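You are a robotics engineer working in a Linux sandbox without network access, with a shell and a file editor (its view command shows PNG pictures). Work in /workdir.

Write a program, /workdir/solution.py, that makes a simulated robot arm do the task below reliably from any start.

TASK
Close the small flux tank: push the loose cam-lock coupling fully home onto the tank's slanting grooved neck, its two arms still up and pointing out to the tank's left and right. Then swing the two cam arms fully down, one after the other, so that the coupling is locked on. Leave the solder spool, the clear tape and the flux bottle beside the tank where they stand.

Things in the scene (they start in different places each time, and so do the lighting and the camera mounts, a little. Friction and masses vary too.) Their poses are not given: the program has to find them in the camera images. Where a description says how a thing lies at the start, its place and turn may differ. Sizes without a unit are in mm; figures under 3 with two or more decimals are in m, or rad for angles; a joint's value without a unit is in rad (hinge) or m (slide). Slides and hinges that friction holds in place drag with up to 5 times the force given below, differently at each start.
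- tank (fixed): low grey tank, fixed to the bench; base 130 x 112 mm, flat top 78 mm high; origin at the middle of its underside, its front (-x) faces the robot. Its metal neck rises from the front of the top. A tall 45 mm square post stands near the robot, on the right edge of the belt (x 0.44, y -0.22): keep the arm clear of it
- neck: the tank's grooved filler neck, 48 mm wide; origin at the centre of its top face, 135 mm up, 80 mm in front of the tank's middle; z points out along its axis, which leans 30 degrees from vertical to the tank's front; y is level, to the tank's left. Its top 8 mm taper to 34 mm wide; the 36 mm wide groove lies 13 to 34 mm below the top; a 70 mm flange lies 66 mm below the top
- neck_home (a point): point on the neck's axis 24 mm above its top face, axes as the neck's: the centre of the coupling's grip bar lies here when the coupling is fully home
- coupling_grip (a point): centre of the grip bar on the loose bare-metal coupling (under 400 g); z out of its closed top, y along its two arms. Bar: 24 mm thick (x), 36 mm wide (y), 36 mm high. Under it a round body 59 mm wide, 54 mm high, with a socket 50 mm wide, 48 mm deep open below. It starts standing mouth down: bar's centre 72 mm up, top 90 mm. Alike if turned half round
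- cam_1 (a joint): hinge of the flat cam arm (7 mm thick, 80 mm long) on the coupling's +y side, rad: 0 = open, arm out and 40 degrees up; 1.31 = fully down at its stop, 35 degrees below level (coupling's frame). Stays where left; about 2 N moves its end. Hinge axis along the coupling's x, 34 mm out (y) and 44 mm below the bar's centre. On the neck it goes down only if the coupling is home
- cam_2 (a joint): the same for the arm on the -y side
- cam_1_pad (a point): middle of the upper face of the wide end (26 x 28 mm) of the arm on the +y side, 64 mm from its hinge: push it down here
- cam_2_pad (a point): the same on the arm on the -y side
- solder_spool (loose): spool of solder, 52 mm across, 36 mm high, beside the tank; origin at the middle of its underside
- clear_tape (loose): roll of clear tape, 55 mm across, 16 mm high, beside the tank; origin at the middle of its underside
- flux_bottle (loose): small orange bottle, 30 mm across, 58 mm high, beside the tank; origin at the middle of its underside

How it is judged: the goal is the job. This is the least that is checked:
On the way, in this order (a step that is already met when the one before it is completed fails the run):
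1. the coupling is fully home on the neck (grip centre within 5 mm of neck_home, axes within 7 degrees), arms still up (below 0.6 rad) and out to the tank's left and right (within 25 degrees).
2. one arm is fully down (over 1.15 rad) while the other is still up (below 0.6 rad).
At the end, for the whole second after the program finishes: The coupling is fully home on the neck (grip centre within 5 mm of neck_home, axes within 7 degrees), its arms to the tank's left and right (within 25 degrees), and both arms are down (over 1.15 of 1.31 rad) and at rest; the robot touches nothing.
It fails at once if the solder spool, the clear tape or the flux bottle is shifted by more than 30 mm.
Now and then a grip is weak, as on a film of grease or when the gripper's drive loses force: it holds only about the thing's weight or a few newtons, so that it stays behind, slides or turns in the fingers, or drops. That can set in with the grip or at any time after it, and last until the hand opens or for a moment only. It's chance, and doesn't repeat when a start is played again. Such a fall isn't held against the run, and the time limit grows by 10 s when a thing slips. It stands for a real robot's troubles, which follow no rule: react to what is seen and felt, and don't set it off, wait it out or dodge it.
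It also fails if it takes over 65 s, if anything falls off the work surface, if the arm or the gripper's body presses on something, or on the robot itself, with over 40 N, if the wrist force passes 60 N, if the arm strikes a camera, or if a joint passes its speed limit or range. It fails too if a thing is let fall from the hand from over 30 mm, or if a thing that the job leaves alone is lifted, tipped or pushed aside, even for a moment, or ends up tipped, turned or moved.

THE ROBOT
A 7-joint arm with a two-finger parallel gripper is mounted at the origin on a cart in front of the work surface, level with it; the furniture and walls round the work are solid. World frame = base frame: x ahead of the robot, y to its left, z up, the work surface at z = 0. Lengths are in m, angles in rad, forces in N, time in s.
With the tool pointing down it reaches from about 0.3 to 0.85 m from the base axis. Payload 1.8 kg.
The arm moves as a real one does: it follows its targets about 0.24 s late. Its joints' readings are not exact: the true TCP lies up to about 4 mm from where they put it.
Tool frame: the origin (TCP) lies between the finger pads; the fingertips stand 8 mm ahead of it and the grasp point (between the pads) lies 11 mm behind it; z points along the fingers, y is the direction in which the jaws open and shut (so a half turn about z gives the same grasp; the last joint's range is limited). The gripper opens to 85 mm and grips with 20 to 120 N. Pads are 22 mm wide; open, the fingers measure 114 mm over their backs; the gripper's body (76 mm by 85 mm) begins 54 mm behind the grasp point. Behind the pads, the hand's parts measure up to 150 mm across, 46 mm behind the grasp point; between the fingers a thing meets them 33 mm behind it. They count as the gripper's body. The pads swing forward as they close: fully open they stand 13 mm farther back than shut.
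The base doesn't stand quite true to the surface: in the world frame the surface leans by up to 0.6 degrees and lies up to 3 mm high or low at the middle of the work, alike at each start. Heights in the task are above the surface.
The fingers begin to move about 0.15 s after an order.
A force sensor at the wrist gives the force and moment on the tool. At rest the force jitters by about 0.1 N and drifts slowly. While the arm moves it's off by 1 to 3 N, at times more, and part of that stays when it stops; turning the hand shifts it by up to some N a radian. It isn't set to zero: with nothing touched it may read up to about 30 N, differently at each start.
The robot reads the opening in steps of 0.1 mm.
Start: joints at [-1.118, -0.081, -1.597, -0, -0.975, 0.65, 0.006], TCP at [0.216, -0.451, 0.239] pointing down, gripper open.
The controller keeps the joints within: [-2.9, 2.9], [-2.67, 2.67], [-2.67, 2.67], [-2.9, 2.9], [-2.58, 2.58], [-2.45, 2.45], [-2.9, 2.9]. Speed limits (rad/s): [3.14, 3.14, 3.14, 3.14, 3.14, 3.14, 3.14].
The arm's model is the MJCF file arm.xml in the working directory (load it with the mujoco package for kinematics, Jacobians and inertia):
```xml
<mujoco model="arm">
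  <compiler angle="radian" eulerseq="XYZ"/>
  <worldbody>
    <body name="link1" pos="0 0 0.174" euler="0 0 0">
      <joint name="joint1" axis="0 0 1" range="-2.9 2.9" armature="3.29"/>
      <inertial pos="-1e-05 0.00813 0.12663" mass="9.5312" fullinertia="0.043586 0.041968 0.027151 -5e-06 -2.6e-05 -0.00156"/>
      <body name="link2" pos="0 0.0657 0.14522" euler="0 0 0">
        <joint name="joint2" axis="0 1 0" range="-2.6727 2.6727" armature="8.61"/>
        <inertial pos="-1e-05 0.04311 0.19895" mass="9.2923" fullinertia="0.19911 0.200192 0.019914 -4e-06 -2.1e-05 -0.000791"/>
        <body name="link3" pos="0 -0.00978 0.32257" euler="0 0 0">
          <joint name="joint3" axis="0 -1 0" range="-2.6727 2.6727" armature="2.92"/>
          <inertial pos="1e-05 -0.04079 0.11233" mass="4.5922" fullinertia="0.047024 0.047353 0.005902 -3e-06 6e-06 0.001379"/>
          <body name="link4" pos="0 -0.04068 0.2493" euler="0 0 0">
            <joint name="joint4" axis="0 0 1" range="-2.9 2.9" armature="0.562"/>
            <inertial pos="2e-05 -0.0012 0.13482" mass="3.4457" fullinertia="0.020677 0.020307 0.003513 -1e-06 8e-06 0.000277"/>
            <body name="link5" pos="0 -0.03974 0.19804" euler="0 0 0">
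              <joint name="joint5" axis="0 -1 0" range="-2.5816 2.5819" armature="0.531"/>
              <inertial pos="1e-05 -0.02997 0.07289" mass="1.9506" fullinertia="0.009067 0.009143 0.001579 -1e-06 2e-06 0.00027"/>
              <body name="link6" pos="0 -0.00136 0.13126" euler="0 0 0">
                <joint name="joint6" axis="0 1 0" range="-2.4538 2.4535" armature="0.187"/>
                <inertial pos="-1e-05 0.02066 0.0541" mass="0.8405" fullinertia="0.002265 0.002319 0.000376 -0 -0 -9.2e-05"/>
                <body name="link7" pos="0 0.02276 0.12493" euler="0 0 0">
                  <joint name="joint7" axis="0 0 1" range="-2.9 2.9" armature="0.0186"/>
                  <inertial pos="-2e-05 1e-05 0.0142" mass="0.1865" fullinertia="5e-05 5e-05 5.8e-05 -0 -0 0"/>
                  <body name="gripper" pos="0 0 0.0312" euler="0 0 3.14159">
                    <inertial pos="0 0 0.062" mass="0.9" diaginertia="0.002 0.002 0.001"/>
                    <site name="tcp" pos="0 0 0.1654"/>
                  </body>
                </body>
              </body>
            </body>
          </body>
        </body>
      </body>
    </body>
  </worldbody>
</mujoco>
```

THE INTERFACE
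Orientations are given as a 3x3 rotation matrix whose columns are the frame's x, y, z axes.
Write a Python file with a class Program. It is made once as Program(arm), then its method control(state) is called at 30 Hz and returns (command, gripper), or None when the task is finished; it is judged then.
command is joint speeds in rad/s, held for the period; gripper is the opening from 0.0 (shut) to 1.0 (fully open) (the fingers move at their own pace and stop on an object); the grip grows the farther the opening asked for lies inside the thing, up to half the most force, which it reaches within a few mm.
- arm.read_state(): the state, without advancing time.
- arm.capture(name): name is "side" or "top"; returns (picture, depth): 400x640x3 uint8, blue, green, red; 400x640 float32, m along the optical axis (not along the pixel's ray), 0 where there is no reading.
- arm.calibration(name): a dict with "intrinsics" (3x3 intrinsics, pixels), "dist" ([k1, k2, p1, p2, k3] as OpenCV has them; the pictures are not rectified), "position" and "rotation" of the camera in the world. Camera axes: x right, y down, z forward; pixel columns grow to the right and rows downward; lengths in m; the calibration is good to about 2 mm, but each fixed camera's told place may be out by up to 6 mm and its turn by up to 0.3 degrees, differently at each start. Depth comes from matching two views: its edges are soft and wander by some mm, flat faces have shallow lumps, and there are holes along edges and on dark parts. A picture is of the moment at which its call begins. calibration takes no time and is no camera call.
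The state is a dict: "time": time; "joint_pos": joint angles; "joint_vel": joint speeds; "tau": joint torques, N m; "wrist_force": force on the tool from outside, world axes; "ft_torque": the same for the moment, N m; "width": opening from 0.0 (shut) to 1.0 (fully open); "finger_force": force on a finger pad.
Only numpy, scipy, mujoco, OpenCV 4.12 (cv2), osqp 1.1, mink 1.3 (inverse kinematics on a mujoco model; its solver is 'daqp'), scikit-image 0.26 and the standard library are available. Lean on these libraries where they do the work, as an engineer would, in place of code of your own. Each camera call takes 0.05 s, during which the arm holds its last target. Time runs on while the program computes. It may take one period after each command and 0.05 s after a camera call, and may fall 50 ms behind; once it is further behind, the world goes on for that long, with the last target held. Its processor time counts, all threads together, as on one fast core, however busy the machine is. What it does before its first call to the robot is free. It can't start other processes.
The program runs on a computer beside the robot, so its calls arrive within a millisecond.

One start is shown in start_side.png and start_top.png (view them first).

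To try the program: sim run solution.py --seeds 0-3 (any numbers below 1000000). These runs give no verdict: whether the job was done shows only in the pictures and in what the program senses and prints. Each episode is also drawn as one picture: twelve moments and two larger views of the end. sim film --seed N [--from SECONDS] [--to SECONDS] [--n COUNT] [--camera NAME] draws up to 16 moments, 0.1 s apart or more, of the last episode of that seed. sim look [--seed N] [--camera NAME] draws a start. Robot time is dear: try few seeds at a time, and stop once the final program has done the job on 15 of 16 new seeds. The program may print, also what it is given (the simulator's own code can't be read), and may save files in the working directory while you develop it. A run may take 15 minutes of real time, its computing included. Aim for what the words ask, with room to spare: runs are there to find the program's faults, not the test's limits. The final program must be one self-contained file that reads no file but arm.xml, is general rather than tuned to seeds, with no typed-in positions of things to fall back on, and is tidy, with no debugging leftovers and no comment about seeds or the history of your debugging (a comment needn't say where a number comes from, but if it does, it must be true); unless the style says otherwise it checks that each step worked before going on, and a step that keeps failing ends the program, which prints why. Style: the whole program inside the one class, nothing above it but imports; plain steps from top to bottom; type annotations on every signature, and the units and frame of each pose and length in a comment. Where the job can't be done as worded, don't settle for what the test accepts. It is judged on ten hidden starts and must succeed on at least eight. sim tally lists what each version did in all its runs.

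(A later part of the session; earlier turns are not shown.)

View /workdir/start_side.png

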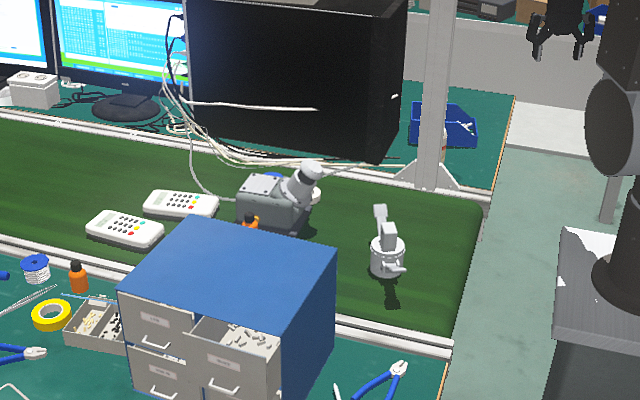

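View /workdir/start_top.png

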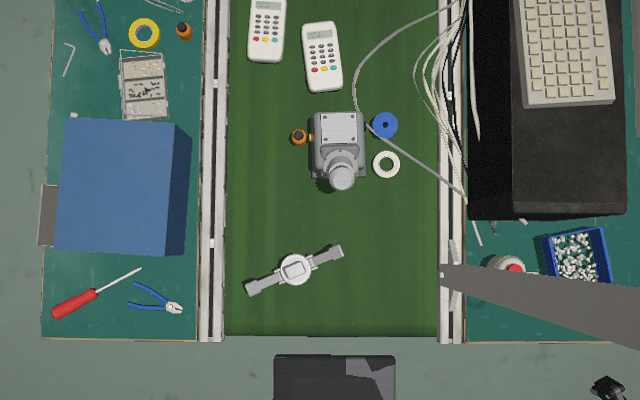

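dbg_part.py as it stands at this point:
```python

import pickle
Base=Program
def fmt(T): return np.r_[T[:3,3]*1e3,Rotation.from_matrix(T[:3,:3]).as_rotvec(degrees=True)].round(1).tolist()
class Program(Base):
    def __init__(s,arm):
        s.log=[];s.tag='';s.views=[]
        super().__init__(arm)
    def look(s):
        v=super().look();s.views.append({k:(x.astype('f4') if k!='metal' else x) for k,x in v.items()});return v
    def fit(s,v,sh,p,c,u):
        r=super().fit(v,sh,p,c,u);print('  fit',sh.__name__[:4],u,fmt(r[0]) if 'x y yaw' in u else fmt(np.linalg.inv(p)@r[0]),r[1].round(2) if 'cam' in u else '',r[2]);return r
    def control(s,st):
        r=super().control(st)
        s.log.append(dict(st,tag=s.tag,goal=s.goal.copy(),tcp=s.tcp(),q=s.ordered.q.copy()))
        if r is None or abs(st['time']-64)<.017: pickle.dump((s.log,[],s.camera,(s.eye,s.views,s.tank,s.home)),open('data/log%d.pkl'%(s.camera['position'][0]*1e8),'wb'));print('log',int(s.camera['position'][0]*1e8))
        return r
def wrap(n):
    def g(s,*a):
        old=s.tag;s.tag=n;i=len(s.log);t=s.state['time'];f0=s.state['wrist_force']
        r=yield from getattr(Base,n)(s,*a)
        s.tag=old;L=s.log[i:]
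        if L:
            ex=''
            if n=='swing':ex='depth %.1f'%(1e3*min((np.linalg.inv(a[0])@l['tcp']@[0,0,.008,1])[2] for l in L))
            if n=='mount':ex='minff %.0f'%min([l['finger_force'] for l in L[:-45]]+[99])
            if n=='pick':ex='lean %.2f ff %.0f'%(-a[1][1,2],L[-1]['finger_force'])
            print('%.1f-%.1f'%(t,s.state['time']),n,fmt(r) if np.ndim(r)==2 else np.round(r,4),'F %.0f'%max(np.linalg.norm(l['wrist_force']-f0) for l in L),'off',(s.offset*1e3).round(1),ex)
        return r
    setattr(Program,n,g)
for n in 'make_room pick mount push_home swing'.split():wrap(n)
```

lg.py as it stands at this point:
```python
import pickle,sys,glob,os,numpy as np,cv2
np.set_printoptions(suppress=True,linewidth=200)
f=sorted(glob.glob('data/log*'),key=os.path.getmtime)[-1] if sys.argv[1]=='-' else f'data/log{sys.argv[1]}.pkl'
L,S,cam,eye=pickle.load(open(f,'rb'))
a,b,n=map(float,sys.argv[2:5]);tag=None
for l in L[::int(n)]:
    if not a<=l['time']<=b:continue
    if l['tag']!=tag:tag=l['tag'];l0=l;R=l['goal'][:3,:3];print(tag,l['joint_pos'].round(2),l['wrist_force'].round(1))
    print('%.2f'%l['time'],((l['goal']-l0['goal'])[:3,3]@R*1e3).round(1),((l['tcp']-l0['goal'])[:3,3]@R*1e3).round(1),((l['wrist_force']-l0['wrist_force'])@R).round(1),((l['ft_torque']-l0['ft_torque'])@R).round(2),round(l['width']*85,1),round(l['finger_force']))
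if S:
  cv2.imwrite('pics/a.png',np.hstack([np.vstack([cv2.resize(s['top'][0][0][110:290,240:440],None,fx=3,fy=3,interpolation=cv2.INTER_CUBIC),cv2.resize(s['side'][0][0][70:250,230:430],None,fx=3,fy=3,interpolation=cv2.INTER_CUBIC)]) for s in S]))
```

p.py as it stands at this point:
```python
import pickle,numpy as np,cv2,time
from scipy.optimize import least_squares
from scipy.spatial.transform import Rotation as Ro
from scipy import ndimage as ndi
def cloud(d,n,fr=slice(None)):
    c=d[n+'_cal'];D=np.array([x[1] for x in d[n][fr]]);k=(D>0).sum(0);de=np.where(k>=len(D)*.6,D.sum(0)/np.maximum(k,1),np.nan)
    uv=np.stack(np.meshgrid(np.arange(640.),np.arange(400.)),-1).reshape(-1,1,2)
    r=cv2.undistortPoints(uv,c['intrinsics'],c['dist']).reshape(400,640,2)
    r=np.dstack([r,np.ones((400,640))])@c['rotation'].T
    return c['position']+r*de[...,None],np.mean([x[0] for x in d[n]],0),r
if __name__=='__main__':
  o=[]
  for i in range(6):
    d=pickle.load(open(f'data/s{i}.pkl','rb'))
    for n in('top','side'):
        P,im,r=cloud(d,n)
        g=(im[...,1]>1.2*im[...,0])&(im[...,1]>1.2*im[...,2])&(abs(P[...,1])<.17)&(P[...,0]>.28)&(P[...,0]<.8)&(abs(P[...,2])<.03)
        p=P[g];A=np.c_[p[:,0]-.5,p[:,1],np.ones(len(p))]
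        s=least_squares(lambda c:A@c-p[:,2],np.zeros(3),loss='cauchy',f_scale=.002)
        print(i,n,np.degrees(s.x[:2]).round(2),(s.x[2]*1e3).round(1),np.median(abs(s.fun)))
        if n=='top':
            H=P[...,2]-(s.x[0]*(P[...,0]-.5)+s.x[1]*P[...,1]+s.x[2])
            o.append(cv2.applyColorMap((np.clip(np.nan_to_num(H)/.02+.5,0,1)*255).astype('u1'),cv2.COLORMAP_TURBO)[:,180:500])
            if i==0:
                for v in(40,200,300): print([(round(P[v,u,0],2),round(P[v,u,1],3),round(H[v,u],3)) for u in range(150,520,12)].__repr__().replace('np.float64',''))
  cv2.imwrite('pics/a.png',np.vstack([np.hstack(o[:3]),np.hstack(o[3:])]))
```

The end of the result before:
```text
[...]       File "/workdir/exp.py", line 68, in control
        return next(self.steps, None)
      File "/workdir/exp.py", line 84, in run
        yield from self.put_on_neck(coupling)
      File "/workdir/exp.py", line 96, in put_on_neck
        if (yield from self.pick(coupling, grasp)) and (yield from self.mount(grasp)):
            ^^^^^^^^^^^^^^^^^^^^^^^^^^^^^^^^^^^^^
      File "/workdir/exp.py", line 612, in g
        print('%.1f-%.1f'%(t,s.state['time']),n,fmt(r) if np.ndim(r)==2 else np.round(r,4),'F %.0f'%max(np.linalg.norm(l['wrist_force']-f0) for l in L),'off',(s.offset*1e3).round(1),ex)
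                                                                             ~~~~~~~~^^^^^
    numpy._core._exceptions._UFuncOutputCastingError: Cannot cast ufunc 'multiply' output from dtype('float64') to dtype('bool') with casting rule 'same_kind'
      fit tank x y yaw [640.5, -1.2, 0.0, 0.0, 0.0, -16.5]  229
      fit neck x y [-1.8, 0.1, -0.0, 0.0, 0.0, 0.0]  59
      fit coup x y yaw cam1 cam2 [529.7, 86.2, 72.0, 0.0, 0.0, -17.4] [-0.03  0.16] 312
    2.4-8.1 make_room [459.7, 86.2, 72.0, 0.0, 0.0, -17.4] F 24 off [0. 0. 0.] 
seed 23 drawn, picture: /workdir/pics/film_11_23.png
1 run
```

```bash
cd /workdir; sed -i 's/np.round(r,4)/round(float(r),4)/' dbg_part.py; cat solution.py dbg_part.py > exp.py; sim run exp.py --seeds 36; python lg.py - 4.6 21 5
```

```text
seed 36: stopped at 35.63 s: the force at the wrist passed 60 N (35.63 s, 0.57 s of it while the program computed)
  peaks (forces smoothed over 0.04 s; joint_speed as a share of its limit): {'wrist_N': 60.28, 'joint_speed': 0.39}
  printed:
      fit tank x y yaw [568.7, 42.9, 0.0, 0.0, 0.0, -7.5]  244
      fit neck x y [-1.9, 0.2, 0.0, -0.0, 0.0, 0.0]  65
      fit coup x y yaw cam1 cam2 [421.5, 51.7, 72.0, 0.0, 0.0, 3.9] [0.14 0.08] 301
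    2.5-8.1 make_room [371.5, 51.7, 72.0, 0.0, 0.0, 3.9] F 29 off [0. 0. 0.] 
    8.1-15.9 pick 1.0 F 14 off [0.  0.  0.5] lean 0.00 ff 65
      fit coup x y z roll [-6.3, -3.7, -2.1, 0.4, 0.0, -0.0]  282
      fit coup x y z roll [-6.5, -3.7, 17.5, 0.4, 0.0, 0.0]  282
      fit coup x y z [-6.3, -3.7, -2.2, -0.0, 0.0, -0.0]  277
    18.8-28.1 push_home 0.001 F 29 off [4.7 3.1 0.5] 
    15.9-29.3 mount 1.0 F 29 off [6.1 2.9 0.5] minff 64
      fit coup z yaw [0.0, 0.0, 0.8, -0.0, 0.0, -11.9]  231
      fit coup z yaw [0.0, 0.0, -24.0, -0.0, 0.0, -11.7]  231
    The coupling is not home yet: pushing it again.
    33.0-35.6 push_home 0.0074 F 21 off [6.1 2.9 0.5] 
seed 36 drawn, picture: /workdir/pics/film_12_36.png
1 run
above [ 0.05 -0.11 -1.78 -0.   -0.94  0.51  2.21] [1.4 0.1 0.1]
4.63 [0. 0. 0.] [ -4.2  -6.7 -44.3] [0. 0. 0.] [0. 0. 0.] 60.0 0
4.80 [-0.  -0.  20.4] [ -4.3  -6.8 -21.6] [-0.2 -0.8  1.4] [ 0.   -0.01  0.02] 60.0 0
4.97 [-0.  -0.  35.1] [-4.5 -7.   0. ] [-0.1 -0.6  0.4] [ 0.02 -0.02  0.01] 60.0 0
5.13 [-0.  -0.  40.6] [-4.6 -7.1 17.6] [-0.4 -1.5  0.5] [ 0.   -0.01  0.  ] 60.0 0
5.30 [-0.  -0.  40.6] [-4.6 -7.2 28. ] [-0.2 -1.   0.8] [-0.01 -0.01  0.  ] 60.0 0
narrow [ 0.05 -0.03 -1.87 -0.   -0.87  0.42  2.21] [ 2.1 -0.1 -0.1]
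5.47 [0. 0. 0.] [ -5.   -7.7 -10. ] [0. 0. 0.] [0. 0. 0.] 60.0 0
5.63 [0. 0. 0.] [-5.  -7.8 -9.3] [ 0.1 -0.3  0. ] [0.01 0.   0.01] 58.6 0
5.80 [0. 0. 0.] [-4.7 -7.1 -8.8] [ 0.4  0.8 -0.6] [-0.21  0.04 -0.03] 34.4 1
5.97 [0. 0. 0.] [-4.9 -7.5 -8.7] [-0.3  0.1 -0. ] [ 0.01 -0.   -0.01] 27.0 0
6.13 [0. 0. 0.] [-4.8 -7.5 -8.7] [-0.  -0.1 -0.2] [ 0.01  0.01 -0.  ] 27.0 0
touch [ 0.05 -0.03 -1.87 -0.   -0.87  0.42  2.21] [ 2.2 -0.4  0.1]
6.30 [0. 0. 0.] [-4.8 -7.5 -9.2] [0. 0. 0.] [0. 0. 0.] 27.0 0
6.47 [ 0.  -0.   1.3] [-4.9 -7.6 -9. ] [-0.3  0.1 -0. ] [-0.01 -0.01 -0.01] 27.0 0
6.63 [ 0.  -0.   2.7] [-4.8 -7.4 -7.8] [-0.8  0.1 -0.1] [ 0.   -0.02  0.  ] 27.0 0
6.80 [ 0. -0.  4.] [-4.8 -7.5 -6.6] [0.1 0.  0.1] [ 0.   -0.01 -0.  ] 27.0 0
6.97 [ 0.  -0.   5.3] [-4.9 -7.5 -5.3] [-0.4  0.1  0.1] [ 0.   -0.02  0.  ] 27.0 0
7.13 [ 0.  -0.   6.7] [-4.9 -7.6 -4. ] [-0.2 -0.1  0.5] [-0.   -0.01  0.  ] 27.0 0
7.30 [ 0. -0.  8.] [-4.9 -7.6 -2.6] [-0.2  0.   0.3] [ 0.   -0.02  0.  ] 27.0 0
7.47 [ 0.  -0.   9.3] [-4.9 -7.6 -1.3] [-0.3  0.2  0.1] [ 0.01 -0.02 -0.  ] 27.0 0
7.63 [ 0.  -0.  10.7] [-4.9 -7.6  0. ] [-0.4 -0.1  0.3] [ 0.02 -0.01 -0.01] 27.0 0
7.80 [ 0. -0. 12.] [-4.9 -7.6  1.4] [ 0.3 -0.1  0.2] [-0.   -0.01  0.01] 27.0 0
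7.97 [ 0.  -0.  13.3] [-4.9 -7.6  2.7] [-0.3  0.  -0.1] [ 0.01 -0.02 -0.  ] 27.0 0
8.13 [ 0.  -0.  14.7] [-5.  -7.7  4. ] [0.2 0.1 0. ] [ 0.01 -0.02  0.  ] 27.0 0
8.30 [ 0. -0. 16.] [-5.  -7.7  5.4] [-0.1  0.3 -0.2] [ 0.01 -0.03  0.  ] 27.0 0
8.47 [ 0.  -0.  17.3] [-5.  -7.7  6.7] [-0.1  0.   0. ] [ 0.01 -0.01  0.01] 27.0 0
8.63 [ 0.  -0.  18.7] [-5.  -7.7  8.1] [-0.4  0.3  0.5] [ 0.02 -0.02  0.01] 27.0 0
8.80 [ 0. -0. 20.] [-5.  -7.7  9.4] [-0.2  0.3  0.1] [ 0.   -0.01  0.  ] 27.0 0
8.97 [ 0.  -0.  21.3] [-5.  -7.8 10.8] [-0.2 -0.2  0.4] [ 0.01 -0.02 -0.  ] 27.0 0
back [ 0.05 -0.   -1.88 -0.   -0.84  0.4   2.21] [ 0.5 -0.2  7.5]
9.13 [0. 0. 0.] [-5.1 -7.8 -8.4] [0. 0. 0.] [0. 0. 0.] 27.0 4
9.30 [0. 0. 0.] [-5.2 -7.7 -8.8] [0.9 0.9 3.9] [-0.01 -0.02 -0.01] 23.2 69
9.47 [0. 0. 0.] [-5.4 -8.2 -8.7] [-0.9 -0.  -4.4] [-0.22 -0.22 -0.  ] 23.2 70
9.63 [0. 0. 0.] [-5.5 -8.1 -8.7] [-0.4 -0.  -5.2] [-0.25 -0.17  0.01] 23.2 66
9.80 [0. 0. 0.] [-5.4 -8.  -8.7] [-0.8 -0.1 -3.8] [-0.26 -0.21  0.02] 23.6 27
lift [ 0.05 -0.   -1.88 -0.   -0.84  0.4   2.21] [ 1.2  0.2 11.1]
9.97 [0. 0. 0.] [-5.4 -8.  -3.5] [0. 0. 0.] [0. 0. 0.] 23.6 27
10.13 [  0.   -0.  -26.6] [-5.4 -8.  -3.6] [-0.2  0.3  2.4] [ 0.08 -0.06 -0.01] 23.6 26
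10.30 [  0.    0.  -65.7] [ -0.7  -1.7 -13.5] [ 2.   0.6 15.5] [ 0.48  0.11 -0.01] 23.1 66
10.47 [   0.    0. -106.] [ -5.1  -7.8 -52.3] [-0.4 -1.1 14.9] [ 0.73 -0.08 -0.  ] 23.1 66
10.63 [   0.    0. -136.] [ -4.8  -7.4 -92.5] [ 0.5 -0.5 15.1] [ 0.65 -0.02  0.  ] 23.1 66
10.80 [  -0.1   -0.3 -144.9] [  -4.7   -7.3 -127.6] [-0.2 -0.4 13.6] [ 0.68 -0.02 -0.  ] 23.1 66
10.97 [  -2.2   -8.7 -145.2] [  -4.3   -6.8 -147. ] [-0.1 -1.1 13.4] [ 0.68 -0.01 -0.01] 23.1 66
11.13 [  -6.4  -26.  -145.9] [  -4.1   -8.3 -152.8] [ 0.4  0.2 15.3] [ 0.46  0.08 -0.  ] 23.1 66
11.30 [ -11.9  -48.1 -146.8] [  -7.8  -22.1 -156.7] [ 0.2 -0.7 15.1] [0.53 0.02 0.  ] 23.1 66
11.47 [ -17.6  -71.  -147.7] [ -12.1  -40.2 -157.9] [ 0.5 -0.2 14.3] [ 0.44  0.09 -0.  ] 23.1 66
11.63 [ -22.5  -90.7 -148.5] [ -19.6  -59.9 -159.2] [ 0.1 -1.4 13.9] [ 0.31  0.14 -0.01] 23.1 66
11.80 [ -25.6 -103.1 -149. ] [ -23.   -81.3 -160.4] [ 0.4 -0.4 14.8] [0.26 0.28 0.02] 23.1 66
11.97 [ -26.1 -105.5 -149. ] [ -26.6  -96.7 -161. ] [-0.5 -1.  14.9] [0.16 0.31 0.02] 23.1 66
12.13 [ -26.1 -105.5 -149. ] [ -28.1 -104.4 -161.3] [-0.4 -1.  13.9] [0.07 0.36 0.01] 23.1 66
12.30 [ -26.1 -105.5 -149. ] [ -29.3 -108.6 -161.6] [-0.1 -0.8 13.9] [0.1  0.34 0.01] 23.1 66
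hover [-0.02 -0.37 -2.   -0.01 -0.79  0.18  1.59] [ 2.2  0.2 -3.1]
12.91 [0. 0. 0.] [  0.9 -11.7  -8.3] [0. 0. 0.] [0. 0. 0.] 23.1 66
13.07 [-3.3  4.   7.5] [  0.9 -12.1  -8.2] [ 0.5  0.1 -0.3] [ 0.02 -0.01  0.  ] 23.1 66
13.24 [-5.   5.9 11.2] [ -0.3 -11.2  -5.4] [ 0.8  0.4 -0.7] [0.   0.03 0.01] 23.1 66
13.41 [-5.   5.9 11.2] [-3.1 -6.8  1. ] [ 0.7  0.2 -0.1] [-0.04 -0.01 -0.01] 23.1 66
13.57 [-5.   5.9 11.2] [-4.3 -6.2  3.1] [ 0.1  0.2 -0. ] [ 0.02 -0.   -0.01] 23.1 66
13.74 [-5.   5.9 11.2] [-4.7 -5.9  3.6] [ 0.5 -0.1 -0.2] [-0.01 -0.    0.01] 23.1 66
insert [-0.01 -0.36 -2.02 -0.02 -0.78  0.16  1.61] [ 2.2 -0.  -2.9]
13.91 [0. 0. 0.] [  0.2 -11.7  -8.5] [0. 0. 0.] [0. 0. 0.] 23.1 66
14.07 [0. 0. 2.] [  0.2 -11.8  -7.9] [ 0.   0.5 -0.4] [-0.01  0.   -0.02] 23.1 66
14.24 [0. 0. 4.] [  0.2 -11.5  -6.1] [0.2 0.3 0.3] [-0.01 -0.02  0.  ] 23.1 66
14.41 [0. 0. 6.] [  0.1 -11.5  -4.2] [ 0.2 -0.1  0.1] [ 0.    0.01 -0.01] 23.1 66
14.57 [0. 0. 8.] [  0.1 -11.6  -2.2] [ 0.1  0.1 -0.2] [-0.02 -0.   -0.02] 23.1 66
14.74 [ 0.  0. 10.] [  0.  -11.6  -0.2] [-0.3  0.4 -0.3] [-0.02 -0.01 -0.  ] 23.1 66
14.91 [ 0.  0. 12.] [ -0.  -11.7   1.8] [ 0.1  0.2 -0.1] [-0.01 -0.   -0.  ] 23.1 66
15.07 [ 0.  0. 14.] [ -0.1 -11.7   3.8] [ 0.6  0.2 -0.2] [-0.01  0.   -0.  ] 23.1 66
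15.24 [ 0.  0. 16.] [ -0.1 -11.7   5.8] [ 0.1  0.3 -0.5] [-0.01 -0.01 -0.01] 23.1 66
15.41 [ 0.   0.  17.9] [ -0.1 -11.4   7.8] [ 0.1  0.4 -0.7] [-0.15  0.04 -0.01] 23.1 66
15.57 [ 0.   0.  19.8] [  0.1 -10.1   9.9] [ 1.1  2.1 -2.6] [-0.55  0.26 -0.  ] 23.1 66
15.74 [ 0.   0.1 21.3] [ 0.3 -8.8 11.9] [ 2.   3.6 -5.3] [-1.11  0.57 -0.01] 23.1 67
15.91 [ 0.1  0.3 22.7] [ 0.6 -7.6 13.7] [ 2.7  4.7 -7. ] [-1.38  0.8  -0.  ] 23.1 67
16.07 [ 0.3  0.6 24.2] [ 1.  -6.7 15.8] [ 4.1  5.3 -0.3] [-1.12  1.06  0.01] 23.1 66
16.24 [ 0.5  0.8 26.1] [ 1.  -6.5 17.6] [ 4.6  4.  -1.1] [-1.11  1.18  0.01] 23.1 66
16.41 [ 0.7  1.  28. ] [ 1.  -6.4 19.3] [ 5.2  4.6 -1.7] [-1.09  1.27  0.01] 23.1 66
16.57 [ 1.   1.3 29.9] [ 1.1 -6.4 21.1] [ 4.6  4.2 -1.3] [-1.07  1.17 -0.  ] 23.1 66
16.74 [ 1.2  1.5 31.8] [ 1.2 -6.4 23. ] [ 4.   4.  -1.1] [-1.02  0.94  0.01] 23.1 66
16.91 [ 1.3  1.6 33.7] [ 1.3 -6.3 24.9] [ 2.7  4.  -0.9] [-1.01  0.77  0.  ] 23.1 66
17.07 [ 1.4  1.9 35.6] [ 1.5 -6.4 26.8] [ 1.6  4.8 -1.2] [-1.25  0.41  0.01] 23.1 66
17.24 [ 1.4  2.1 37.5] [ 1.6 -6.4 28.6] [ 1.3  5.4 -0.9] [-1.32  0.26  0.01] 23.1 66
17.41 [ 1.4  2.4 39.4] [ 1.6 -6.4 30.4] [ 1.1  5.4 -1.1] [-1.33  0.21 -0.01] 23.1 66
17.57 [ 1.4  2.7 41.3] [ 1.7 -6.4 32.3] [ 0.9  5.6 -1.1] [-1.32  0.22  0.  ] 23.1 66
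17.74 [ 1.4  3.  43.2] [ 1.7 -6.4 34.3] [ 0.9  5.5 -1.1] [-1.34  0.25  0.01] 23.1 66
17.91 [ 1.4  3.3 45.2] [ 1.7 -6.3 36.1] [ 1.   5.9 -0.9] [-1.31  0.23  0.  ] 23.1 66
18.07 [ 1.4  3.5 47.1] [ 1.7 -6.3 38. ] [ 1.1  5.3 -1.1] [-1.27  0.25 -0.01] 23.1 66
18.24 [ 1.4  3.8 49. ] [ 1.7 -6.3 39.9] [ 1.2  4.8 -0.7] [-1.23  0.27  0.01] 23.1 66
18.41 [ 1.4  4.1 50.9] [ 1.8 -6.2 41.8] [ 1.4  5.1 -1.3] [-1.3  0.3  0. ] 23.1 66
18.57 [ 1.4  4.3 52.8] [ 1.8 -6.2 43.7] [ 1.4  5.1 -1. ] [-1.35  0.39  0.  ] 23.1 66
18.74 [ 1.4  4.6 54.7] [ 1.9 -6.2 45.5] [ 1.4  5.2 -0.9] [-1.32  0.4  -0.  ] 23.1 66
18.91 [ 1.4  4.9 56.6] [ 1.9 -6.1 47.4] [ 1.5  4.7 -1. ] [-1.29  0.4   0.  ] 23.1 66
19.07 [ 1.4  5.1 58.5] [ 1.9 -6.1 49.3] [ 1.5  5.  -0.9] [-1.31  0.4   0.  ] 23.1 66
19.24 [ 1.5  5.4 60.4] [ 1.9 -6.1 51.2] [ 1.8  4.8 -1.2] [-1.31  0.4  -0.01] 23.1 66
19.41 [ 1.5  5.6 62.3] [ 1.9 -6.  53.1] [ 2.   5.  -1.1] [-1.3   0.46 -0.  ] 23.1 66
19.57 [ 1.5  5.9 63.8] [ 2.  -6.1 54.2] [  1.8   6.5 -12. ] [-1.71  0.38 -0.01] 23.1 68
19.74 [ 1.6  6.4 63.3] [ 2.  -6.2 54.3] [  1.6   8.5 -31. ] [-2.28  0.3  -0.01] 23.1 70
19.91 [ 1.6  6.9 62. ] [ 2.  -6.2 54.4] [  1.5   9.1 -33.5] [-2.35  0.27 -0.02] 23.1 70
20.07 [ 1.6  7.4 60.7] [ 2.  -6.2 54.3] [  1.2   9.1 -33.5] [-2.36  0.27 -0.02] 23.1 70
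20.24 [ 1.6  7.9 59.5] [ 2.  -6.2 54.3] [  1.4   7.1 -27. ] [-2.06  0.29  0.02] 23.1 70
release [-0.01 -0.22 -2.03 -0.02 -0.68  0.11  1.6 ] [-10.5  -1.1   8.7]
20.41 [0. 0. 0.] [  0.4 -14.   -5.2] [0. 0. 0.] [0. 0. 0.] 23.1 68
20.57 [0. 0. 0.] [ -0.3 -18.8  -5.4] [-1.2 -6.7 13.7] [ 1.93 -0.36 -0.05] 38.9 0
20.74 [0. 0. 0.] [ -0.3 -18.7  -6.3] [-1.1 -6.  13.4] [ 1.91 -0.35 -0.02] 50.0 0
20.91 [-0.  -0.  -0.7] [ -0.1 -15.2  -6.4] [-1.4 -6.8 13.9] [ 1.91 -0.36 -0.04] 50.0 0
```

```bash
cd /workdir; python - <<'E'
import re
s=open('dbg_part.py').read()
s=s.replace("        super().__init__(arm)\n","        super().__init__(arm)\n        k=int(s.camera['position'][0]*1e8);s.fh=open('data/log%d.pkl'%k,'wb');s.vh=open('data/view%d.pkl'%k,'wb');print('log',k)\n")
s=re.sub(r"s\.views\.append\(.*\);return v","pickle.dump((v,s.eye,s.tank,s.home,s.cams),s.vh);s.vh.flush();return v",s)
s=re.sub(r"        if r is None or abs.*\n","        pickle.dump(s.log[-1],s.fh);s.fh.flush()\n",s)
open('dbg_part.py','w').write(s)
s=open('lg.py').read()
s=s.replace("L,S,cam,eye=pickle.load(open(f,'rb'))","L=[];S=[];fh=open(f,'rb')\nwhile fh.peek(1):L.append(pickle.load(fh))")
s=s.replace(",round(l['width']",",Ro.from_matrix(R.T@l['tcp'][:3,:3]).as_rotvec(degrees=True).round(1),round(l['width']").replace("np.set_p","from scipy.spatial.transform import Rotation as Ro\nnp.set_p")
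open('lg.py','w').write(s)
E
cat solution.py dbg_part.py > exp.py; sim run exp.py --seeds 36; python lg.py - 18.5 36 5; sim film --seed 36 --from 18 --to 35 --n 6 --camera top
```

View /workdir/pics/film_12_36.png

```text
seed 36: ran (46.36 s, 0.66 s of it while the program computed)
  peaks (forces smoothed over 0.04 s; joint_speed as a share of its limit): {'wrist_N': 27.04, 'joint_speed': 0.39}
  printed:
    log 48801717
      fit tank x y yaw [568.7, 42.9, 0.0, 0.0, 0.0, -7.5]  244
      fit neck x y [-1.9, 0.2, 0.0, -0.0, 0.0, 0.0]  65
      fit coup x y yaw cam1 cam2 [421.5, 51.7, 72.0, 0.0, 0.0, 3.9] [0.14 0.08] 301
    2.5-8.1 make_room [371.5, 51.7, 72.0, 0.0, 0.0, 3.9] F 29 off [0. 0. 0.] 
    8.1-15.9 pick 1.0 F 13 off [0.  0.  0.6] lean 0.00 ff 66
      fit coup x y z roll [-6.1, -3.7, -1.9, 0.4, 0.0, -0.0]  283
      fit coup x y z roll [-6.5, -3.7, 17.6, 0.4, 0.0, -0.0]  284
      fit coup x y z [-6.3, -3.7, -2.1, 0.0, -0.0, -0.0]  281
    18.8-27.7 push_home 0.001 F 30 off [4.8 3.  0.6] 
    15.9-28.9 mount 1.0 F 29 off [6.3 2.6 0.6] minff 66
      fit coup z yaw [0.0, 0.0, 0.9, 0.0, 0.0, -3.3]  226
      fit coup z yaw [0.0, 0.0, -24.0, -0.0, 0.0, -3.3]  226
    28.9-36.6 swing 1.0 F 24 off [6.3 2.6 0.6] depth -88.7
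    36.6-43.9 swing 1.0 F 23 off [6.3 2.6 0.6] depth -82.9
      fit coup x y cam1 cam2 [-0.8, 0.1, 0.0, -0.0, -0.0, -0.0] [1.36 1.2 ] 224
    Done: the coupling is home and both arms are down.
seed 36 drawn, picture: /workdir/pics/film_13_36.png
1 run
mount [ 0.37 -0.75 -2.28 -0.27 -0.93  0.2   2.12] [-4.   0.1 -4.5]
18.61 [0. 0. 0.] [ -1.9 -10.3  -8.2] [0. 0. 0.] [0. 0. 0.] [ 1.  -0.4  0.2] 23.2 66
18.77 [0. 0. 0.] [ -2.3 -10.6  -7.6] [ 0.5 -0.2  0. ] [-0.01  0.   -0.  ] [ 1.1 -0.4  0.2] 23.2 66
push_home [ 0.36 -0.75 -2.28 -0.27 -0.93  0.2   2.12] [-4.  -0.3 -4.2]
18.94 [0. 0. 0.] [ -2.4 -10.5  -7.9] [0. 0. 0.] [0. 0. 0.] [ 1.1 -0.4  0.2] 23.2 66
19.11 [0.  0.  2.5] [ -2.5 -10.6  -7.6] [0.2 0.1 0.1] [0.02 0.01 0.01] [ 1.1 -0.4  0.2] 23.2 66
19.27 [0. 0. 5.] [ -3.  -11.2  -5.9] [-0.1  0.5 -0.1] [ 0.01  0.01 -0.01] [ 1.2 -0.5  0.2] 23.2 66
19.44 [0.  0.  7.5] [ -2.7 -10.7  -3.5] [ 0.3 -0.  -0.1] [ 0.01  0.02 -0.  ] [ 1.1 -0.5  0.2] 23.2 66
19.61 [ 0.  0. 10.] [ -2.6 -10.6  -1. ] [-0.  -0.1 -0.1] [0.02 0.01 0.01] [ 1.1 -0.4  0.2] 23.2 66
19.77 [ 0.   0.  12.5] [ -2.5 -10.5   1.5] [-0.3  0.4  0.1] [0.01 0.01 0.01] [ 1.  -0.4  0.2] 23.2 66
19.94 [ 0.   0.  14.6] [ -2.5 -10.7   3.4] [ 0.1  1.2 -5.2] [-0.33  0.04  0.02] [ 1.  -0.4  0.2] 23.2 67
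20.11 [ 0.   0.2 13.6] [ -2.5 -11.1   3.7] [ -0.5   3.2 -23.6] [-1.36  0.1   0.03] [ 0.9 -0.4  0.3] 23.2 69
20.27 [ 0.   0.5 11.2] [ -2.6 -11.1   3.8] [ -0.7   3.5 -28.7] [-1.54  0.15  0.03] [ 0.9 -0.3  0.3] 23.2 70
20.44 [0.  0.7 8.8] [ -2.5 -11.1   3.8] [ -0.9   2.3 -23.4] [-1.04 -0.04  0.03] [ 0.9 -0.3  0.3] 23.2 69
20.61 [0.4 1.1 8.6] [ -2.3 -10.8   3.5] [-2.2 -0.2 -8. ] [-0.17 -0.34  0.02] [ 1.  -0.4  0.3] 23.2 67
20.77 [ 0.4  1.1 10.7] [-0.5 -7.8  3.8] [-0.3  0.1  0.4] [-0.05  0.01  0.01] [ 0.7 -0.2  0.3] 23.2 66
20.94 [ 0.4  1.1 13.2] [-1.1 -8.9  3.6] [-0.   0.4 -0.1] [ 0.03 -0.01  0.01] [ 0.9 -0.3  0.3] 23.2 66
21.11 [ 0.4  1.1 15.1] [-1.5 -9.2  3.9] [ 0.9  0.8 -5.9] [-0.41  0.32 -0.01] [ 1.  -0.3  0.2] 23.2 67
21.27 [ 1.1  0.4 15.5] [-1.6 -9.4  4.3] [  2.5   2.6 -15. ] [-1.    0.76 -0.04] [ 1.  -0.3  0.2] 23.2 68
21.44 [ 0.7 -0.8 14.4] [-1.7 -9.5  4.5] [  2.6   4.  -21.4] [-1.5   0.72 -0.01] [ 0.9 -0.3  0.1] 23.2 69
21.61 [ 0.9 -0.3 12.3] [-1.7 -9.6  4.7] [  2.2   4.  -24.2] [-1.52  0.71  0.01] [ 0.8 -0.3  0. ] 23.2 69
21.77 [ 1.  -0.1 10.5] [-1.7 -9.5  4.7] [  1.8   2.6 -21.9] [-1.17  0.59  0.  ] [ 0.8 -0.3  0. ] 23.2 69
21.94 [ 1.1  0.  10.1] [-1.6 -9.4  4.4] [ 1.1  1.6 -9.5] [-0.7   0.37  0.  ] [ 0.8 -0.3  0. ] 23.2 67
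22.11 [ 1.1  0.2 11.7] [ -1.9 -10.2   3.6] [ 0.5  0.8 -4.6] [-0.29  0.15 -0.01] [ 1.  -0.4  0.1] 23.2 66
22.27 [ 1.1  0.2 13.5] [ -2.4 -10.9   3.4] [-0.1 -0.1 -6. ] [-0.1   0.12  0.  ] [ 1.1 -0.5  0.1] 23.2 67
22.44 [ 1.8  0.3 14. ] [ -2.3 -11.    3.5] [ -0.    1.9 -14.4] [-0.81  0.15 -0.  ] [ 1.1 -0.5  0.2] 23.2 68
22.61 [ 2.1 -0.9 13.1] [ -2.2 -11.1   3.6] [ -1.    3.2 -19.9] [-1.23 -0.02  0.03] [ 1.1 -0.5  0.2] 23.2 69
22.77 [ 0.6 -2.  11.6] [ -2.1 -11.2   3.6] [ -1.8   3.5 -21.1] [-1.35 -0.25  0.05] [ 1.  -0.6  0.2] 23.2 69
22.94 [-1.6 -0.8 10.2] [ -2.1 -11.3   3.6] [ -2.    2.8 -19.2] [-1.15 -0.29  0.05] [ 1.  -0.6  0.2] 23.2 68
23.11 [-1.5  2.4  9.5] [ -2.3 -11.1   3.5] [  2.2  -0.4 -14. ] [-0.11  0.75 -0.06] [ 1.  -0.5  0.3] 23.2 68
23.27 [ 0.3  3.8 10.5] [ -4.4 -10.3   3.3] [ 0.1 -0.6 -2.3] [ 0.03  0.15 -0.01] [ 1.1 -0.6  0.4] 23.2 66
23.44 [ 0.3  3.8 12.9] [-3.6 -8.4  3.3] [-0.7 -0.1 -1.7] [ 0.02 -0.01  0.  ] [ 1.1 -0.6  0.3] 23.2 66
23.61 [ 0.3  3.8 15.3] [-2.4 -6.1  4.8] [-0.1  0.1  0.5] [-0.03  0.03  0.01] [ 0.9 -0.4  0.3] 23.2 66
23.77 [ 0.3  3.8 17.8] [-2.2 -5.7  5.5] [-0.1 -0.1  0. ] [ 0.03  0.   -0.  ] [ 0.9 -0.4  0.2] 23.2 66
23.94 [ 0.3  3.8 20.1] [-2.3 -4.3  8.6] [ 0.6  1.5 -2.5] [-0.48  0.36  0.01] [ 0.7 -0.3  0.1] 23.2 66
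24.11 [ 0.3  4.1 21.7] [-0.9 -2.9 11.7] [ 2.6  4.3 -6.5] [-1.13  0.77  0.  ] [ 0.5 -0.1  0.1] 23.2 67
24.27 [ 0.5  4.5 24.1] [-0.6 -2.4 14.5] [ 2.4  4.3 -1.1] [-1.11  0.73  0.01] [ 0.5 -0.1  0.1] 23.2 66
24.44 [ 0.8  5.1 26.4] [-0.5 -2.4 16.6] [ 2.5  5.  -1. ] [-1.3   0.64  0.02] [ 0.5 -0.1  0.2] 23.2 66
24.61 [ 0.9  5.6 28.8] [-0.5 -2.3 18.8] [ 2.5  4.5 -1.2] [-1.19  0.64  0.01] [ 0.6 -0.2  0.2] 23.2 66
24.77 [ 1.1  6.1 31.1] [-0.4 -2.2 21. ] [ 2.1  4.2 -0.6] [-1.1   0.66 -0.  ] [ 0.6 -0.2  0.2] 23.2 66
24.94 [ 1.3  6.6 33.5] [-0.4 -2.2 23.3] [ 2.5  4.1 -1. ] [-1.09  0.69  0.02] [ 0.7 -0.2  0.2] 23.2 66
25.11 [ 1.5  7.  35.9] [-0.4 -2.1 25.7] [ 2.5  4.6 -0.6] [-1.09  0.75  0.01] [ 0.7 -0.2  0.2] 23.2 66
25.27 [ 1.6  7.5 38.2] [-0.4 -2.  28. ] [ 2.7  3.9 -1.1] [-0.97  0.78  0.01] [ 0.8 -0.3  0.2] 23.2 66
25.44 [ 1.9  7.9 40.6] [-0.3 -2.  30.3] [ 2.9  3.9 -0.7] [-0.96  0.79  0.01] [ 0.8 -0.3  0.2] 23.2 66
25.61 [ 2.1  8.3 43. ] [-0.3 -2.  32.6] [ 2.7  4.4 -0.6] [-1.04  0.72  0.01] [ 0.9 -0.3  0.2] 23.2 66
25.77 [ 2.3  8.8 45.4] [-0.3 -1.9 35. ] [ 2.4  4.1 -0.6] [-1.01  0.68  0.02] [ 0.9 -0.3  0.2] 23.2 66
25.94 [ 2.5  9.3 47.7] [-0.2 -1.9 37.3] [ 2.5  4.2 -1.2] [-0.97  0.68  0.01] [ 1.  -0.3  0.2] 23.2 66
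26.11 [ 2.7  9.7 50. ] [-0.2 -1.7 39.6] [ 2.8  3.6 -0.9] [-0.98  0.75  0.02] [ 1.  -0.4  0.2] 23.2 66
26.27 [ 2.9 10.  52.4] [-0.  -1.7 41.9] [ 2.7  3.7 -0.5] [-0.98  0.72  0.01] [ 1.  -0.4  0.2] 23.2 66
26.44 [ 3.1 10.3 54.8] [ 0.  -1.6 44.2] [ 2.2  3.1 -0.7] [-0.91  0.69  0.01] [ 1.1 -0.4  0.2] 23.2 66
26.61 [ 3.3 10.6 55.9] [ 0.  -1.6 46.5] [ 2.3  3.1 -0.7] [-0.83  0.63 -0.  ] [ 1.1 -0.4  0.2] 23.2 66
26.77 [ 3.4 10.8 57. ] [ 0.  -1.5 48.2] [ 2.   2.9 -0.8] [-0.74  0.57  0.  ] [ 1.1 -0.4  0.2] 23.2 66
26.94 [ 3.4 11.  58.2] [ 0.2 -1.5 49.4] [ 1.7  2.4 -0.9] [-0.64  0.47 -0.01] [ 1.2 -0.4  0.2] 23.2 66
27.11 [ 3.5 11.1 59.3] [ 0.2 -1.5 50.5] [ 1.   1.8 -0.8] [-0.52  0.41 -0.  ] [ 1.2 -0.5  0.2] 23.2 66
27.27 [ 3.5 11.1 60.2] [ 0.1 -1.4 51.4] [ 1.2  2.3 -6.5] [-0.67  0.39  0.  ] [ 1.2 -0.5  0.2] 23.2 67
27.44 [ 3.5 11.5 60.2] [ 0.1 -1.5 51.5] [  0.9   4.8 -18.7] [-1.25  0.41  0.02] [ 1.1 -0.4  0.2] 23.2 69
27.61 [ 3.5 12.2 59.5] [ 0.1 -1.6 51.5] [  1.3   5.5 -21.1] [-1.41  0.49  0.02] [ 1.1 -0.4  0.2] 23.2 69
mount [ 0.31 -0.67 -2.37 -0.27 -0.74  0.22  2.12] [-21.3   0.7  15. ]
27.77 [0. 0. 0.] [ -3.3 -13.9  -7.9] [0. 0. 0.] [0. 0. 0.] [ 1.1 -0.4  0.2] 23.2 70
27.94 [0. 0. 0.] [ -4.9 -17.   -7. ] [-3.  -7.2 22.8] [ 1.73 -0.61 -0.03] [ 1.7 -0.7  0.1] 38.9 0
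28.11 [-0.  -0.  -2.6] [ -4.  -15.2  -6.1] [-1.7 -7.1 23. ] [ 1.72 -0.51 -0.03] [ 1.6 -0.6  0.1] 55.0 0
28.27 [ -0.    0.  -25.2] [ -2.6 -13.8  -7.5] [-1.8 -6.4 23.5] [ 1.72 -0.53 -0.03] [ 1.4 -0.4  0.2] 55.0 0
28.44 [ -0.   -0.  -55.6] [ -0.5 -10.8 -19.9] [-1.  -7.1 23.5] [ 1.73 -0.51 -0.  ] [ 1.1 -0.2  0.2] 55.0 0
28.61 [ -0.   -0.  -74.3] [  0.2  -7.8 -43.3] [-1.4 -6.3 24.2] [ 1.69 -0.5  -0.02] [ 0.9 -0.1  0.1] 55.0 0
28.77 [ -0.  -0. -75.] [ -1.2  -9.5 -68. ] [-1.6 -6.6 21.5] [ 1.72 -0.52 -0.02] [ 1.1 -0.3  0.2] 55.0 0
swing [ 0.38 -0.86 -2.34 -0.27 -0.89  0.3   2.12] [-3.9 -0.1 -1.5]
29.22 [0. 0. 0.] [ 3.6 -8.  -7.8] [0. 0. 0.] [0. 0. 0.] [ 2.1 -0.3 -0. ] 55.0 0
29.38 [-26.3  -5.3   6. ] [ 1.9 -8.7 -9.6] [0.4 0.2 0.1] [ 0.02  0.03 -0.  ] [ 1.6 -0.3  0.2] 44.3 0
29.55 [-58.  -11.7  13.2] [-14.8 -11.4  -6.6] [1.4 1.1 0.5] [ 0.03  0.03 -0.01] [-1.8 -0.5  0.7] 19.4 0
29.72 [-77.  -15.5  17.6] [-43.6 -16.9  -0.4] [-0.8 -1.5 -0.6] [ 0.11 -0.02  0.01] [-7.4 -0.7  1.5] 0.1 0
29.88 [-77.7 -15.6  17.7] [-68.3 -22.    7.2] [-0.4  0.   0.4] [ 0.22 -0.05  0.02] [-12.4  -0.8   2.4] 0.0 0
30.05 [-77.7 -15.6  17.7] [-78.3 -23.4  10.6] [0.  0.1 0.1] [ 0.22 -0.02  0.01] [-14.5  -0.8   2.7] 0.0 0
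30.22 [-77.7 -15.7  20.9] [-80.4 -25.2  10.6] [-0.1  0.1 -0.1] [ 0.21 -0.   -0.  ] [-14.9  -0.9   3. ] 0.0 0
30.38 [-77.7 -15.9  28.7] [-80.3 -25.8  11.8] [-0.1 -0.5 -1. ] [ 0.22 -0.01 -0.01] [-15.   -0.9   3.2] 0.0 0
30.55 [-77.7 -16.   36.6] [-80.1 -25.5  18.3] [-0.1  0.9 -0.1] [ 0.21 -0.01 -0.  ] [-15.1  -0.9   3.2] 0.0 0
30.72 [-78.6 -16.2  43. ] [-80.3 -26.1  26.1] [-0.   0.4 -0.3] [ 0.21  0.   -0.01] [-15.1  -0.9   3.2] 0.0 0
30.88 [-80.2 -16.4  48.6] [-80.8 -26.4  33.4] [-0.3  0.2 -0.8] [0.22 0.01 0.01] [-15.1  -0.9   3.2] 0.0 0
31.05 [-81.7 -16.6  54.1] [-82.4 -27.   39.3] [-0.1  0.1 -0.1] [ 0.2  -0.01 -0.02] [-15.   -0.9   3.2] 0.0 0
31.22 [-83.3 -16.8  59.7] [-84.1 -27.3  44.9] [-0.  -0.2  0.4] [ 0.22 -0.01 -0.01] [-15.   -1.    3.1] 0.0 0
31.38 [-84.8 -17.   65.3] [-85.8 -27.5  50.6] [0.1 0.  0. ] [ 0.2 -0.   0. ] [-15.   -1.    3.2] 0.0 0
31.55 [-86.4 -17.2  70.8] [-87.7 -27.8  56. ] [-0.3  0.2 -1.9] [ 0.11 -0.14  0.01] [-15.   -1.    3.2] -0.0 1
31.72 [-87.9 -17.4  76.4] [-89.7 -28.8  60.5] [-1.  -0.  -8.3] [-0.26 -0.34  0.04] [-15.   -1.1   3.2] -0.0 3
31.88 [-89.5 -17.6  81.9] [-92.  -29.4  66.2] [-2.8  0.3 -7.9] [-0.27 -0.61  0.13] [-15.   -1.1   3.3] -0.0 3
32.05 [-91.  -17.8  87.5] [-93.8 -29.7  71.8] [-3.2  0.4 -8.1] [-0.3  -0.69  0.14] [-15.   -1.2   3.3] -0.0 3
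32.22 [-91.6 -17.9  93.2] [-95.5 -29.8  77.6] [-3.   0.5 -8.1] [-0.23 -0.59  0.12] [-15.   -1.2   3.3] -0.0 3
32.38 [-91.6 -18.   99. ] [-96.6 -29.7  83.3] [-0.7 -0.  -7.5] [-0.06 -0.2   0.04] [-15.   -1.2   3.3] -0.0 4
32.55 [-91.6 -18.1 104.7] [-97.  -29.8  89. ] [-1. -0. -8.] [-0.13 -0.22  0.07] [-15.1  -1.1   3.3] -0.0 4
32.72 [-91.6 -18.3 110.5] [-97.1 -29.7  94.8] [-1.4 -0.2 -8.7] [-0.21 -0.21  0.06] [-15.1  -1.1   3.4] -0.0 4
32.88 [-91.6 -18.3 113.3] [-96.8 -29.8 100.6] [-0.3 -0.3 -8.7] [-0.18 -0.04  0.01] [-15.1  -1.1   3.4] -0.0 4
33.05 [-91.6 -18.3 115.2] [-96.2 -29.7 105. ] [ 0.7 -0.4 -9.2] [-0.1   0.22 -0.07] [-15.2  -1.    3.4] -0.0 4
33.22 [-91.6 -18.4 117.2] [-95.8 -29.7 107.6] [ 1.5 -1.4 -9.8] [-0.08  0.43 -0.1 ] [-15.2  -0.9   3.4] -0.0 4
33.38 [-91.6 -18.4 119.2] [-95.3 -29.6 109.7] [ 2.5 -0.8 -9.9] [-0.12  0.57 -0.14] [-15.2  -0.9   3.4] -0.0 4
33.55 [-91.6 -18.5 121.2] [-94.8 -29.5 111.7] [ 3.5 -0.9 -9.8] [-0.1   0.74 -0.19] [-15.3  -0.8   3.4] -0.0 4
33.72 [-91.6 -18.5 123.2] [-94.3 -29.4 113.6] [  4.5  -0.8 -10.7] [-0.1   0.93 -0.23] [-15.3  -0.8   3.4] -0.0 4
33.88 [-91.6 -18.5 125.1] [-94.4 -29.5 115.6] [  4.3  -0.9 -11.1] [-0.12  0.9  -0.23] [-15.3  -0.8   3.3] -0.0 4
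34.05 [-91.6 -18.6 127.1] [-94.6 -29.7 117.7] [  3.5  -1.1 -10.9] [-0.12  0.8  -0.2 ] [-15.3  -0.8   3.3] -0.0 4
34.22 [-91.6 -18.6 129.1] [-94.8 -29.9 119.7] [  3.5  -1.1 -10.8] [-0.12  0.72 -0.18] [-15.2  -0.8   3.3] -0.0 4
34.38 [-91.6 -18.7 131.1] [-94.9 -30.1 121.7] [  3.3  -0.8 -10.4] [-0.12  0.67 -0.17] [-15.2  -0.8   3.3] -0.0 4
34.55 [-91.6 -18.7 133.1] [-95.1 -30.3 123.7] [  2.8  -0.6 -10. ] [-0.11  0.5  -0.14] [-15.2  -0.8   3.3] -0.0 4
34.72 [-91.6 -18.7 135. ] [-95.3 -30.5 125.7] [  2.   -0.8 -10.2] [-0.13  0.4  -0.1 ] [-15.2  -0.9   3.3] -0.0 4
34.88 [-91.6 -18.8 137. ] [-95.4 -30.8 127.8] [  1.1  -1.3 -10.5] [-0.14  0.46 -0.12] [-15.1  -0.9   3.3] -0.0 4
35.05 [-91.6 -18.8 139. ] [-95.6 -30.9 129.8] [  1.6  -1.1 -10.5] [-0.1   0.41 -0.1 ] [-15.1  -0.9   3.3] -0.0 4
35.22 [-91.6 -18.9 141. ] [-95.6 -31.1 131.8] [ 1.4 -1.  -9.7] [-0.1   0.39 -0.1 ] [-15.1  -0.9   3.3] -0.0 4
35.38 [-91.6 -18.9 143. ] [-95.7 -31.2 133.8] [  1.7  -1.  -10.3] [-0.06  0.38 -0.1 ] [-15.1  -0.9   3.3] -0.0 4
35.55 [-91.6 -18.9 144.9] [-96.  -31.5 135.9] [ 1.3 -0.6 -9.3] [-0.04  0.16 -0.04] [-15.1  -0.9   3.3] -0.0 4
35.72 [-91.6 -19.  146.9] [-95.8 -31.4 137.1] [  1.2  -0.6 -16.6] [-0.46  0.33 -0.07] [-15.2  -0.9   3.3] -0.0 6
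35.88 [-91.4 -18.8 138.2] [-95.6 -31.2 138. ] [  1.4  -1.1 -23.8] [-0.91  0.46 -0.11] [-15.3  -0.8   3.3] -0.0 9
picture: /workdir/pics/part_1_36.png
```

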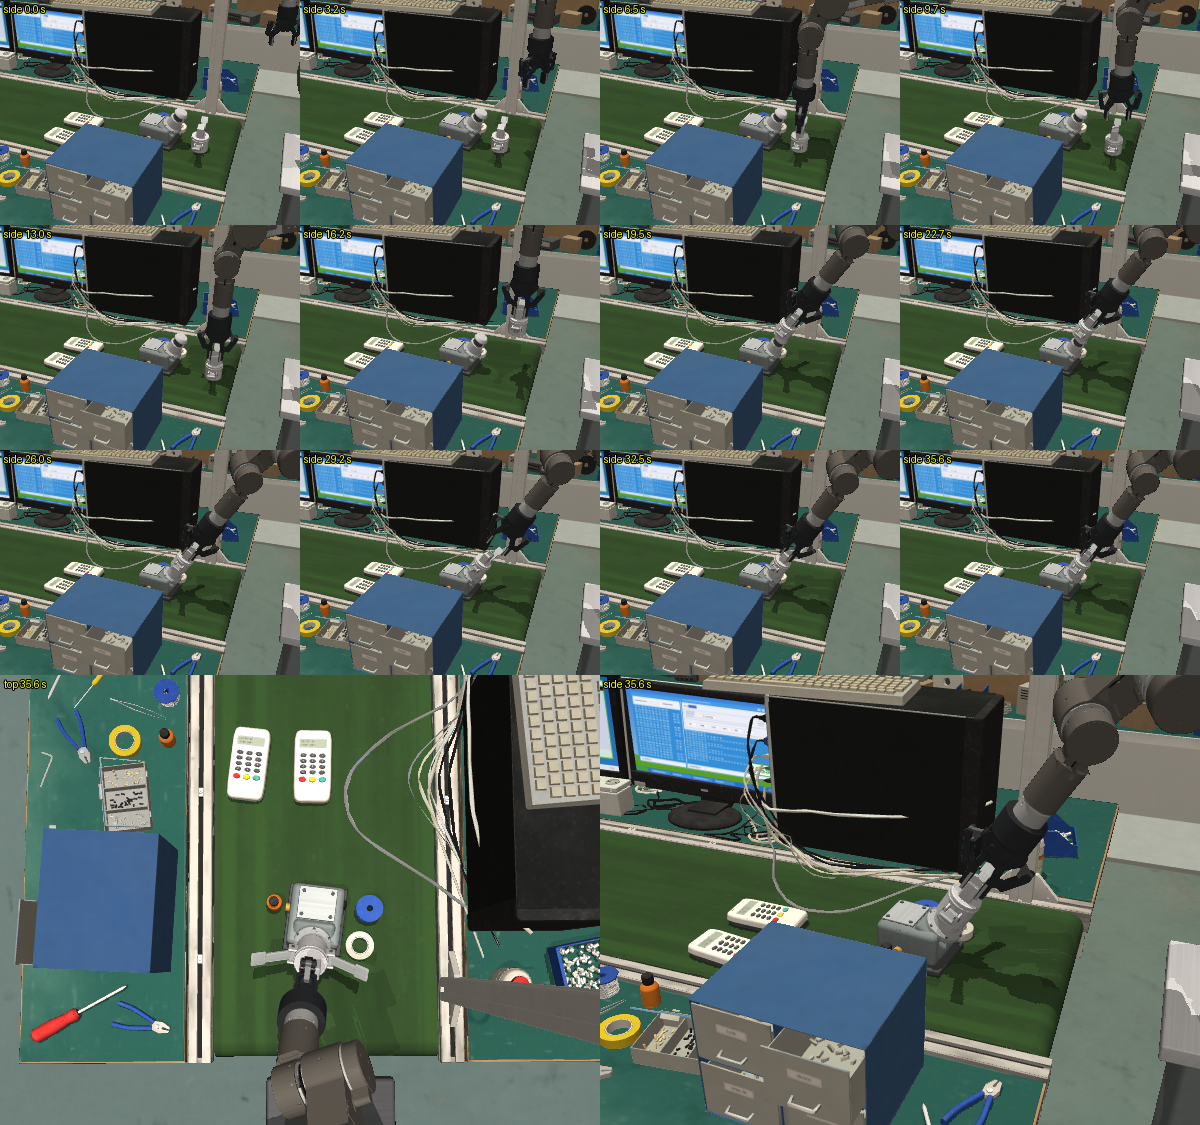

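```bash
cd /workdir; python - <<'E'
import pickle,numpy as np
np.set_printoptions(suppress=True,linewidth=200)
L=[];fh=open('data/log48801717.pkl','rb')
while fh.peek(1):L.append(pickle.load(fh))
for l in L[:26:2]:print(round(l['time'],2),l['joint_pos'].round(4),l['joint_vel'].round(3))
for i in range(30,len(L)-1):
    if abs(L[i]['q']-L[i-11]['q']).max()<1e-9 and abs(L[i]['q']-L[i+1]['q']).max()>0:l=L[i];print(round(l['time'],2),l['tag'],((l['q']-l['joint_pos'])*1e3).round(1),((l['goal']-l['tcp'])[:3,3]*1e3).round(1))
E
```

```text
0.0 [-1.1179 -0.0757 -1.609   0.0013 -0.9773  0.6504  0.0062] [-0.003  0.022 -0.03   0.005 -0.014  0.007  0.001]
0.44 [-1.1178 -0.0753 -1.6097  0.0014 -0.9775  0.6505  0.0062] [ 0.002 -0.004  0.005  0.001  0.    -0.001  0.001]
0.51 [-1.1178 -0.0758 -1.6089  0.0013 -0.9772  0.6503  0.0062] [-0.    -0.004  0.007 -0.     0.003  0.     0.003]
0.57 [-1.1178 -0.0757 -1.6091  0.0013 -0.9773  0.6504  0.0062] [ 0.     0.008 -0.011  0.001 -0.001  0.003  0.002]
0.64 [-1.1178 -0.0754 -1.6095  0.0014 -0.9774  0.6504  0.0062] [ 0.001 -0.003  0.006 -0.002  0.002  0.002 -0.001]
0.71 [-1.1178 -0.0758 -1.609   0.0013 -0.9772  0.6503  0.0062] [ 0.003 -0.003  0.004 -0.001  0.002 -0.001  0.   ]
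0.78 [-1.1178 -0.0756 -1.6092  0.0014 -0.9774  0.6504  0.0062] [-0.001  0.006 -0.009  0.003 -0.004 -0.    -0.003]
0.84 [-1.1178 -0.0755 -1.6094  0.0014 -0.9774  0.6504  0.0062] [-0.001 -0.004  0.007 -0.002  0.001  0.002  0.   ]
0.91 [-1.1178 -0.0757 -1.609   0.0014 -0.9773  0.6503  0.0062] [ 0.002  0.002  0.     0.002 -0.001  0.001  0.002]
0.97 [-1.1178 -0.0756 -1.6093  0.0014 -0.9773  0.6504  0.0062] [-0.002  0.002 -0.004  0.002 -0.001 -0.001  0.   ]
1.04 [-1.1178 -0.0756 -1.6093  0.0014 -0.9773  0.6504  0.0062] [ 0.002 -0.001  0.004 -0.001  0.002 -0.002 -0.001]
1.11 [-1.1178 -0.0757 -1.6091  0.0013 -0.9773  0.6503  0.0062] [-0.     0.    -0.001  0.001 -0.001  0.    -0.   ]
1.18 [-1.1178 -0.0765 -1.6099  0.0013 -0.9773  0.6502  0.0068] [ 0.006 -0.045 -0.025 -0.006 -0.005  0.001  0.041]
6.31 make_room [  0.    6.4 -13.3   1.7  -3.1   1.    0. ] [-10.8  -0.7  -9.4]
7.61 make_room [  0.1   4.4 -13.1   1.5  -2.   -0.6   0.1] [-9.  -0.6 -8.1]
12.18 pick [ -0.3   5.8 -12.3   1.6  -2.   -0.2  -0. ] [-9.1 -0.8 -8.3]
14.64 pick [ -0.3   3.9 -13.    1.8  -3.8  -0.9  -0.1] [-9.8 -0.8 -7.9]
17.24 mount [  3.    4.4 -15.7  -2.4   1.3  -3.5   3.1] [ -3.5  -0.9 -11.3]
18.91 push_home [ -0.1   6.1 -12.4   1.6  -1.8  -0.1  -0.1] [ -5.6  -1.6 -11.7]
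28.04 mount [  1.4   1.  -14.    2.7  -7.2   7.5   1.5] [-10.7  -2.8 -12.9]
30.15 swing [-4.2 13.9 -5.2  5.5  1.2  4.2  0.1] [ -4.6  -1.7 -10.5]
37.98 swing [ -4.8   4.9 -13.4   3.4  -2.7  -1.6  -4.5] [ -6.9  -0.7 -10.6]
```

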